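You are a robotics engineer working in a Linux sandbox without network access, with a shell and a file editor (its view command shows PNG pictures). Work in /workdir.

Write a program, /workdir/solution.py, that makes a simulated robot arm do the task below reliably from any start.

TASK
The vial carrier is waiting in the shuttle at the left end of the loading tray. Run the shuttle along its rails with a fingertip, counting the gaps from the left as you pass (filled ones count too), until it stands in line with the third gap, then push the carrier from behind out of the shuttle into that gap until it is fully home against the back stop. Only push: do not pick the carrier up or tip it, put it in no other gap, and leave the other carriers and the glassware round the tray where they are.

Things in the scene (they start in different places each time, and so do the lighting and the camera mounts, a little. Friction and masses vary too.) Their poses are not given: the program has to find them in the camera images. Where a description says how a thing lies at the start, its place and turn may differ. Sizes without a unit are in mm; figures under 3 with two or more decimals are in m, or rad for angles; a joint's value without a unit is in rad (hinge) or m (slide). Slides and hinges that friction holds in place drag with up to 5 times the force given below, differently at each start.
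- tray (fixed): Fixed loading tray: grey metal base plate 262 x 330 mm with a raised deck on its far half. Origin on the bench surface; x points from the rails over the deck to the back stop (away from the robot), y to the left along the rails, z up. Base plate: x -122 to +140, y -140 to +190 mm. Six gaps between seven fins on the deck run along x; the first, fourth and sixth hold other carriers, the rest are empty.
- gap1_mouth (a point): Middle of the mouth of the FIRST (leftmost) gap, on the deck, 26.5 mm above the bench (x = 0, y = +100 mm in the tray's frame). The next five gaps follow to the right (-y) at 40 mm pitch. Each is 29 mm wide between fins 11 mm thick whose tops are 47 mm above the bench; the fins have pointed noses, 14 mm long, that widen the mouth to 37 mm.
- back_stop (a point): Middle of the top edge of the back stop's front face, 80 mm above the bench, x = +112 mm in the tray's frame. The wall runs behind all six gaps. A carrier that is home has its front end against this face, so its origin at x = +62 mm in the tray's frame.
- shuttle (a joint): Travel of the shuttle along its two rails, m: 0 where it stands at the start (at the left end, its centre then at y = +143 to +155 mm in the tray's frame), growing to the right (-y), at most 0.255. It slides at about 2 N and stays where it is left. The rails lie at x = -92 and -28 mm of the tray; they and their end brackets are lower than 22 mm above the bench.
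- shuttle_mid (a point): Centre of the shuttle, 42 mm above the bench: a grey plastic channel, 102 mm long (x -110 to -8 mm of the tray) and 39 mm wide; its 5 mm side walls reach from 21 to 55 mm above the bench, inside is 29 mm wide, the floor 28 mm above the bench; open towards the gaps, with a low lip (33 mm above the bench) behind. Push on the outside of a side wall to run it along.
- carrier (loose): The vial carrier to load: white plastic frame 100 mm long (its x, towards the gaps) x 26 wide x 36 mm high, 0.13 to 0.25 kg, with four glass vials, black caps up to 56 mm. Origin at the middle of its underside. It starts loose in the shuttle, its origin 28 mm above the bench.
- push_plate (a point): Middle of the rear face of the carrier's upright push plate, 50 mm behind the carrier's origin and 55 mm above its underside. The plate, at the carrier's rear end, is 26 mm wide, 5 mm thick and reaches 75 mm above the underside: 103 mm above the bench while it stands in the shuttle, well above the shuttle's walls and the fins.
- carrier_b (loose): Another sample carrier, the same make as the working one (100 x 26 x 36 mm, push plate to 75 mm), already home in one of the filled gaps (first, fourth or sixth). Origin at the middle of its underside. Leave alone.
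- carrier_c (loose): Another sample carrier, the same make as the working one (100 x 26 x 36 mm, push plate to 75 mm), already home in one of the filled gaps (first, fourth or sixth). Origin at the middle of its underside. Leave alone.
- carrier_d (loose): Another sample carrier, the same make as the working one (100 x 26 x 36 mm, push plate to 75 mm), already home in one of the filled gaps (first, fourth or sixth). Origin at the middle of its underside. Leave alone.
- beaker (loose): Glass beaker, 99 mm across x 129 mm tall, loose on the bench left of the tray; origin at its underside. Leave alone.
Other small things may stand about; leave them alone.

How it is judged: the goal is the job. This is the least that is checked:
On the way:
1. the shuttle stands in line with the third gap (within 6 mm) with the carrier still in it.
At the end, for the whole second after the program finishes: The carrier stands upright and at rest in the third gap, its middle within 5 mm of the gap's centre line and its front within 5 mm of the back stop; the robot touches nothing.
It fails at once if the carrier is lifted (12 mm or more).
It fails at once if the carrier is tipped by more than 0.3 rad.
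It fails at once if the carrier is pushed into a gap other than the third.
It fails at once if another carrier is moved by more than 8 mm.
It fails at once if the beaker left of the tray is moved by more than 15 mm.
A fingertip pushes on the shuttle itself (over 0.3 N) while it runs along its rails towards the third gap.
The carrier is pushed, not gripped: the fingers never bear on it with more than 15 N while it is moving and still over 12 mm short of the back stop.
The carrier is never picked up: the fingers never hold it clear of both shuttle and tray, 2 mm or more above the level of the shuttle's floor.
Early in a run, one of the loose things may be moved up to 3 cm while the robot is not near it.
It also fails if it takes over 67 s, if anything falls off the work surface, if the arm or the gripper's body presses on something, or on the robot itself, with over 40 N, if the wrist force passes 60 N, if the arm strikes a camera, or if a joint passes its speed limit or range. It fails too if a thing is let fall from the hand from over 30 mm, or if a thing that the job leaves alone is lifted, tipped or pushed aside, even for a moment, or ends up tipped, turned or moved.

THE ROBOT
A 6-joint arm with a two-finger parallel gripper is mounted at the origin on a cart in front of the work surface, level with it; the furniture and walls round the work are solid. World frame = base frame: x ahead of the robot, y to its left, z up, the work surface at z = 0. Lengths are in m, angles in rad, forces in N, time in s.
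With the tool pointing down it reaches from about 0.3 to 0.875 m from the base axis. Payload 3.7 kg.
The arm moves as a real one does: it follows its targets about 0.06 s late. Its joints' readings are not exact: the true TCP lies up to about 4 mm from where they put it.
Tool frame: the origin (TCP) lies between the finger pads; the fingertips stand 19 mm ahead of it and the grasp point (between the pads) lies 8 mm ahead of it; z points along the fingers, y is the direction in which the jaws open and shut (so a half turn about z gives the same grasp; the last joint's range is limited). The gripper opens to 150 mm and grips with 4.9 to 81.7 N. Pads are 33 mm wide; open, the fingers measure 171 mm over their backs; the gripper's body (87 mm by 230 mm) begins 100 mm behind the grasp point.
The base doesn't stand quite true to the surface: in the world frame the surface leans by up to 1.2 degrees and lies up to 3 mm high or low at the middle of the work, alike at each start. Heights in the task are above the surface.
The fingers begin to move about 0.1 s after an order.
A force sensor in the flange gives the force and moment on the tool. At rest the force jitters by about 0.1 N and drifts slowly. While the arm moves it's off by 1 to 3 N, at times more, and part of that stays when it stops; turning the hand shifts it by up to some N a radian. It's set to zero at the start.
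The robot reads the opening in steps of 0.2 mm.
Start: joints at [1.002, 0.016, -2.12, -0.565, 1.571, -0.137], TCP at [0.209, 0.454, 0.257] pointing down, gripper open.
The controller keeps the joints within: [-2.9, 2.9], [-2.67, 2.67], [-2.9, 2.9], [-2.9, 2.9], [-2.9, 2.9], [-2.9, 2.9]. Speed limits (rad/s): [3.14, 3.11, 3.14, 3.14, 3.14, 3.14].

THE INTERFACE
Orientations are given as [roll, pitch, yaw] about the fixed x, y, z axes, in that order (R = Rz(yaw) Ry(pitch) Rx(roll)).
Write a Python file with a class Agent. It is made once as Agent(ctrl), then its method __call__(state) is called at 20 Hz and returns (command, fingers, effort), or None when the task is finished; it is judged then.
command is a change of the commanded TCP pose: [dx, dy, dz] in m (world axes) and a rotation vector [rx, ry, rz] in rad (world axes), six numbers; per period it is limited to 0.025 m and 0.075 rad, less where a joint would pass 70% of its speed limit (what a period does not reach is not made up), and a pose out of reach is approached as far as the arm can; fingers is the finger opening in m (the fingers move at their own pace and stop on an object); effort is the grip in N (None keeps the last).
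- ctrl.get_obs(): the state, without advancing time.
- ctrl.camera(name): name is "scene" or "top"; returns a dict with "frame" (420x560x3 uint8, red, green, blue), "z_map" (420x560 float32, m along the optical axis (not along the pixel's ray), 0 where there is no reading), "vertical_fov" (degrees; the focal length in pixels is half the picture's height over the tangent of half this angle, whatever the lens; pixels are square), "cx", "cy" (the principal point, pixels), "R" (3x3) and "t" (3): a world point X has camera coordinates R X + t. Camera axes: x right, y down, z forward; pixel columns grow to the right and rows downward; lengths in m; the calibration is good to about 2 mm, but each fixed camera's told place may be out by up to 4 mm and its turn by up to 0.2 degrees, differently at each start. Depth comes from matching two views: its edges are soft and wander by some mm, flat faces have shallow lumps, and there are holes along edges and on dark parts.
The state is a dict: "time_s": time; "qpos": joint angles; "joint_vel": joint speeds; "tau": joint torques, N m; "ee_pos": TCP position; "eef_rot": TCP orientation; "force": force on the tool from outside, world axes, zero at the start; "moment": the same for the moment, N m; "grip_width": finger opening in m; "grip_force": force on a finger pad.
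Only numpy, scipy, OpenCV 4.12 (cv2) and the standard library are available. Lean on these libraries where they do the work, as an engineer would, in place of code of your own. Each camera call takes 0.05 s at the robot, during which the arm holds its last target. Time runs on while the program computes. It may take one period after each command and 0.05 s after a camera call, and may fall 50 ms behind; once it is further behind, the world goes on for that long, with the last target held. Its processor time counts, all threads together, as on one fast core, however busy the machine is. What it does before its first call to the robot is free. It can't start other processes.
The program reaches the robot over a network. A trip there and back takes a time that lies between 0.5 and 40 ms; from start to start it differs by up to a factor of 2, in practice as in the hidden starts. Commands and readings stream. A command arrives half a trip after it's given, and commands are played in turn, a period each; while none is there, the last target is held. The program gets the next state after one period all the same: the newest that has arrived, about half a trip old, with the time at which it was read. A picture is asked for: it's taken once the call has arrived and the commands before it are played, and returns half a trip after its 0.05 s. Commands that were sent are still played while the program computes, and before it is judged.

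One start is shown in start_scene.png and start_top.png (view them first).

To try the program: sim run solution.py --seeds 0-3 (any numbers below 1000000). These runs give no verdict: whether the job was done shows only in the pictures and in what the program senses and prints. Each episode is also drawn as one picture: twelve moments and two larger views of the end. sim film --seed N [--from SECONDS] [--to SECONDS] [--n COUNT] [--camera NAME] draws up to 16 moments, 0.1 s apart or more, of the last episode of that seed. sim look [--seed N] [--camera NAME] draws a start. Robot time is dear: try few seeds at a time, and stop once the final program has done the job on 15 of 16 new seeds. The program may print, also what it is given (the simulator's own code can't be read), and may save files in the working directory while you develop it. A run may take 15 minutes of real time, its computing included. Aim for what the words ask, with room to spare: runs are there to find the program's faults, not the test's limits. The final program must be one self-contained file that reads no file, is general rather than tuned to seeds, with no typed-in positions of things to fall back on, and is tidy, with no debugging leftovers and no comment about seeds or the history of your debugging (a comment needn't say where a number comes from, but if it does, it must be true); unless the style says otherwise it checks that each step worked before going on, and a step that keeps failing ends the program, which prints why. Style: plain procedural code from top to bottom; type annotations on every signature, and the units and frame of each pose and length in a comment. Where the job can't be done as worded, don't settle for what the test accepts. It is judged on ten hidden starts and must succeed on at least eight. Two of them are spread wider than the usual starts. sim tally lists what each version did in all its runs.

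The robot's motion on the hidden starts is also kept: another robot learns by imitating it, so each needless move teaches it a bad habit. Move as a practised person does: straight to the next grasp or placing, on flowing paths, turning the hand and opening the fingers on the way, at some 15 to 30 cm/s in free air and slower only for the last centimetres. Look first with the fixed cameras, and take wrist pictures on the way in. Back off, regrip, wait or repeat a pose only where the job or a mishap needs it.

View /workdir/start_scene.png

View /workdir/start_top.png

```bash
cd /workdir; ls -la; sim --help; sim run --help; python3 -V; python3 -c "import matplotlib; print('mpl')"
```

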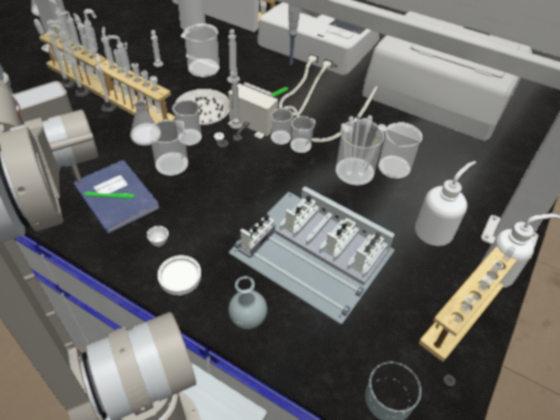

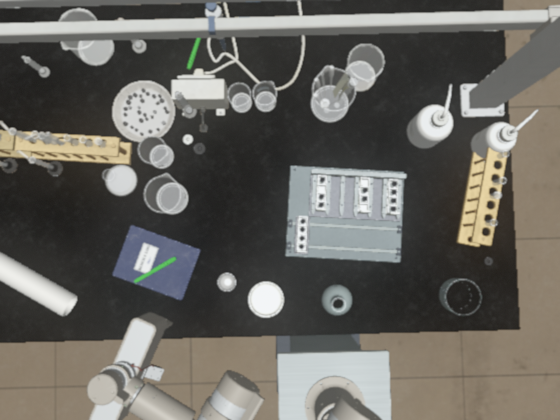

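```text
total 624
drwxr-xr-x  3 agent agent   4096 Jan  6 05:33 .
drwxr-xr-x 23 root  root    4096 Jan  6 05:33 ..
drwxr-xr-x  2 agent agent   4096 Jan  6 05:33 pics
-rw-r--r--  1 agent agent 341376 Jan  1  1970 start_scene.png
-rw-r--r--  1 agent agent 278767 Jan  1  1970 start_top.png
usage: sim [-h] {run,look,film,tally} ...

positional arguments:
  {run,look,film,tally}

options:
  -h, --help            show this help message and exit
usage: sim run [-h] [--seeds SEEDS] [--film] program

positional arguments:
  program

options:
  -h, --help     show this help message and exit
  --seeds SEEDS
  --film
Python 3.13.15
Traceback (most recent call last):
  File "<string>", line 1, in <module>
    import matplotlib; print('mpl')
    ^^^^^^^^^^^^^^^^^
ModuleNotFoundError: No module named 'matplotlib'
```

```bash
cd /workdir; mkdir -p data; cat > grab.py <<'E'
import numpy as np, pickle, time, os
class Agent:
    def __init__(self, ctrl):
        self.ctrl=ctrl
    def __call__(self, s):
        d={'s':s,'top':[self.ctrl.camera('top') for _ in range(3)],'scene':[self.ctrl.camera('scene') for _ in range(3)]}
        n=len(os.listdir('/workdir/data'))
        pickle.dump(d,open(f'/workdir/data/g{n}.pkl','wb'))
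        print(n,s)
        for c in ('top','scene'):
            print({k:v for k,v in d[c][0].items() if k not in('frame','z_map')})
        return None
E
sim run grab.py --seeds 0-3; ls data pics; sim look --help; sim film --help
```

```text
seed 0: ran (1.62 s)
  peaks (forces smoothed over 0.04 s; joint_speed as a share of its limit): {'wrist_N': 0.02, 'joint_speed': 0.0}
  printed:
    3 {'time_s': 0.0, 'qpos': array([ 1.00218856,  0.01640669, -2.12043718, -0.56427602,  1.57080524,
           -0.13683233]), 'joint_vel': array([ 0.00172505, -0.00094155, -0.00324888, -0.00159027, -0.00278638,
            0.00010011]), 'tau': array([-3.98329794e-02, -1.77123675e+01,  1.65923252e+01, -4.74315752e+00,
           -1.71250655e-02,  4.55923398e-03]), 'ee_pos': array([0.20895402, 0.45367898, 0.25677419]), 'eef_rot': array([-3.14134218e+00,  1.75374296e-03,  1.13902111e+00]), 'force': array([0., 0., 0.]), 'moment': array([-7.20445265e-05, -1.01368950e-03,  6.13191323e-04]), 'grip_force': 0.0, 'grip_width': 0.149947}
    {'vertical_fov': 42.92810745146508, 'cx': 284.25511937024197, 'cy': 211.59121787823625, 'R': array([[ 0.00411186, -0.99987747, -0.01510451],
           [-0.9964333 , -0.00282368, -0.08433682],
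           [ 0.08428384,  0.01539742, -0.99632282]]), 't': array([0.1327272 , 0.58254416, 1.47897814])}
    {'vertical_fov': 44.71603242938987, 'cx': 266.3004787239486, 'cy': 202.32578878176204, 'R': array([[ 0.50943025, -0.85979098, -0.03521776],
           [-0.65558067, -0.36127373, -0.66309522],
           [ 0.55740004,  0.36088884, -0.74770612]]), 't': array([-0.18832701,  0.44805623,  0.99278433])}
seed 1: ran (1.62 s)
  peaks (forces smoothed over 0.04 s; joint_speed as a share of its limit): {'wrist_N': 0.02, 'joint_speed': 0.0}
  printed:
    2 {'time_s': 0.0, 'qpos': array([ 1.00220352,  0.01642039, -2.12045804, -0.56429091,  1.57080946,
           -0.13679277]), 'joint_vel': array([-0.0005578 ,  0.0006677 , -0.00276199, -0.00035374,  0.00356607,
            0.00298054]), 'tau': array([-3.73648394e-02, -1.77272923e+01,  1.65979583e+01, -4.74146727e+00,
           -4.54797350e-03,  1.06055019e-02]), 'ee_pos': array([0.20894339, 0.4536781 , 0.25676039]), 'eef_rot': array([-3.14133538e+00,  1.77267286e-03,  1.13899650e+00]), 'force': array([0., 0., 0.]), 'moment': array([0.01174924, 0.00783237, 0.00442724]), 'grip_force': 0.0, 'grip_width': 0.149947}
    {'vertical_fov': 42.92810745146508, 'cx': 284.25511937024197, 'cy': 211.59121787823625, 'R': array([[-0.01935726, -0.9997513 , -0.01107374],
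           [-0.99789768,  0.02000417, -0.0616445 ],
           [ 0.06185069,  0.00985719, -0.99803674]]), 't': array([0.12586919, 0.54835387, 1.48931825])}
    {'vertical_fov': 44.71603242938987, 'cx': 266.3004787239486, 'cy': 202.32578878176204, 'R': array([[ 0.52383068, -0.85166507, -0.01637157],
           [-0.63667402, -0.37868387, -0.67174751],
           [ 0.56590424,  0.3623053 , -0.74059926]]), 't': array([-0.19536208,  0.47359779,  0.975905  ])}
seed 2: ran (1.62 s)
  peaks (forces smoothed over 0.04 s; joint_speed as a share of its limit): {'wrist_N': 0.02, 'joint_speed': 0.0}
  printed:
    0 {'time_s': 0.0, 'qpos': array([ 1.00222366,  0.01642091, -2.12044842, -0.56427742,  1.57079319,
           -0.13678077]), 'joint_vel': array([-0.00096947, -0.00139339,  0.00215629,  0.00097473,  0.00196649,
           -0.00232727]), 'tau': array([-3.97920921e-02, -1.77373250e+01,  1.65918804e+01, -4.74338442e+00,
           -1.60923175e-02, -8.19196051e-03]), 'ee_pos': array([0.20893816, 0.45368062, 0.25676197]), 'eef_rot': array([-3.14135092e+00,  1.77923999e-03,  1.13900464e+00]), 'force': array([0., 0., 0.]), 'moment': array([-0.00018036,  0.00170691,  0.00128717]), 'grip_force': 0.0, 'grip_width': 0.149947}
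    {'vertical_fov': 42.92810745146508, 'cx': 284.25511937024197, 'cy': 211.59121787823625, 'R': array([[-0.02904163, -0.99934834, -0.02143555],
           [-0.99629281,  0.03067677, -0.08037144],
           [ 0.08097664,  0.01902197, -0.99653447]]), 't': array([0.13913341, 0.56191499, 1.50515395])}
    {'vertical_fov': 44.71603242938987, 'cx': 266.3004787239486, 'cy': 202.32578878176204, 'R': array([[ 0.52663117, -0.8500189 , -0.01129092],
           [-0.63904729, -0.38709441, -0.66466268],
           [ 0.56060519,  0.35724752, -0.74705825]]), 't': array([-0.20624736,  0.4467377 ,  1.00221782])}
seed 3: ran (1.62 s)
  peaks (forces smoothed over 0.04 s; joint_speed as a share of its limit): {'wrist_N': 0.02, 'joint_speed': 0.0}
  printed:
    1 {'time_s': 0.0, 'qpos': array([ 1.00220915,  0.01641822, -2.12046336, -0.56427912,  1.5708296 ,
           -0.13680065]), 'joint_vel': array([-0.00151313,  0.00173517,  0.00041829,  0.00163186, -0.00068595,
           -0.00155204]), 'tau': array([-4.93181080e-02, -1.77541808e+01,  1.65893163e+01, -4.73061539e+00,
           -1.07214650e-02, -1.62559799e-03]), 'ee_pos': array([0.2089336 , 0.4536776 , 0.25675637]), 'eef_rot': array([-3.14131338e+00,  1.78472065e-03,  1.13901001e+00]), 'force': array([0., 0., 0.]), 'moment': array([-0.00924952,  0.00144873,  0.00705114]), 'grip_force': 0.0, 'grip_width': 0.149947}
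    {'vertical_fov': 42.92810745146508, 'cx': 284.25511937024197, 'cy': 211.59121787823625, 'R': array([[-0.01255332, -0.99970625, -0.0207323 ],
           [-0.99754773,  0.01394857, -0.06858551],
           [ 0.06885455,  0.01982048, -0.9974298 ]]), 't': array([0.13041624, 0.56092493, 1.50613777])}
    {'vertical_fov': 44.71603242938987, 'cx': 266.3004787239486, 'cy': 202.32578878176204, 'R': array([[ 0.55791651, -0.82987927,  0.00543746],
           [-0.61483193, -0.41772611, -0.66894439],
           [ 0.55741445,  0.369872  , -0.74329257]]), 't': array([-0.20692315,  0.45724657,  0.99643482])}
4 run
data:
g0.pkl
g1.pkl
g2.pkl
g3.pkl

pics:
usage: sim look [-h] [--seed SEED] [--camera CAMERA]

options:
  -h, --help       show this help message and exit
  --seed SEED
  --camera CAMERA
usage: sim film [-h] [--seed SEED] [--from START] [--to STOP] [--n N]
                [--camera CAMERA]

options:
  -h, --help       show this help message and exit
  --seed SEED
  --from START
  --to STOP
  --n N
  --camera CAMERA
```

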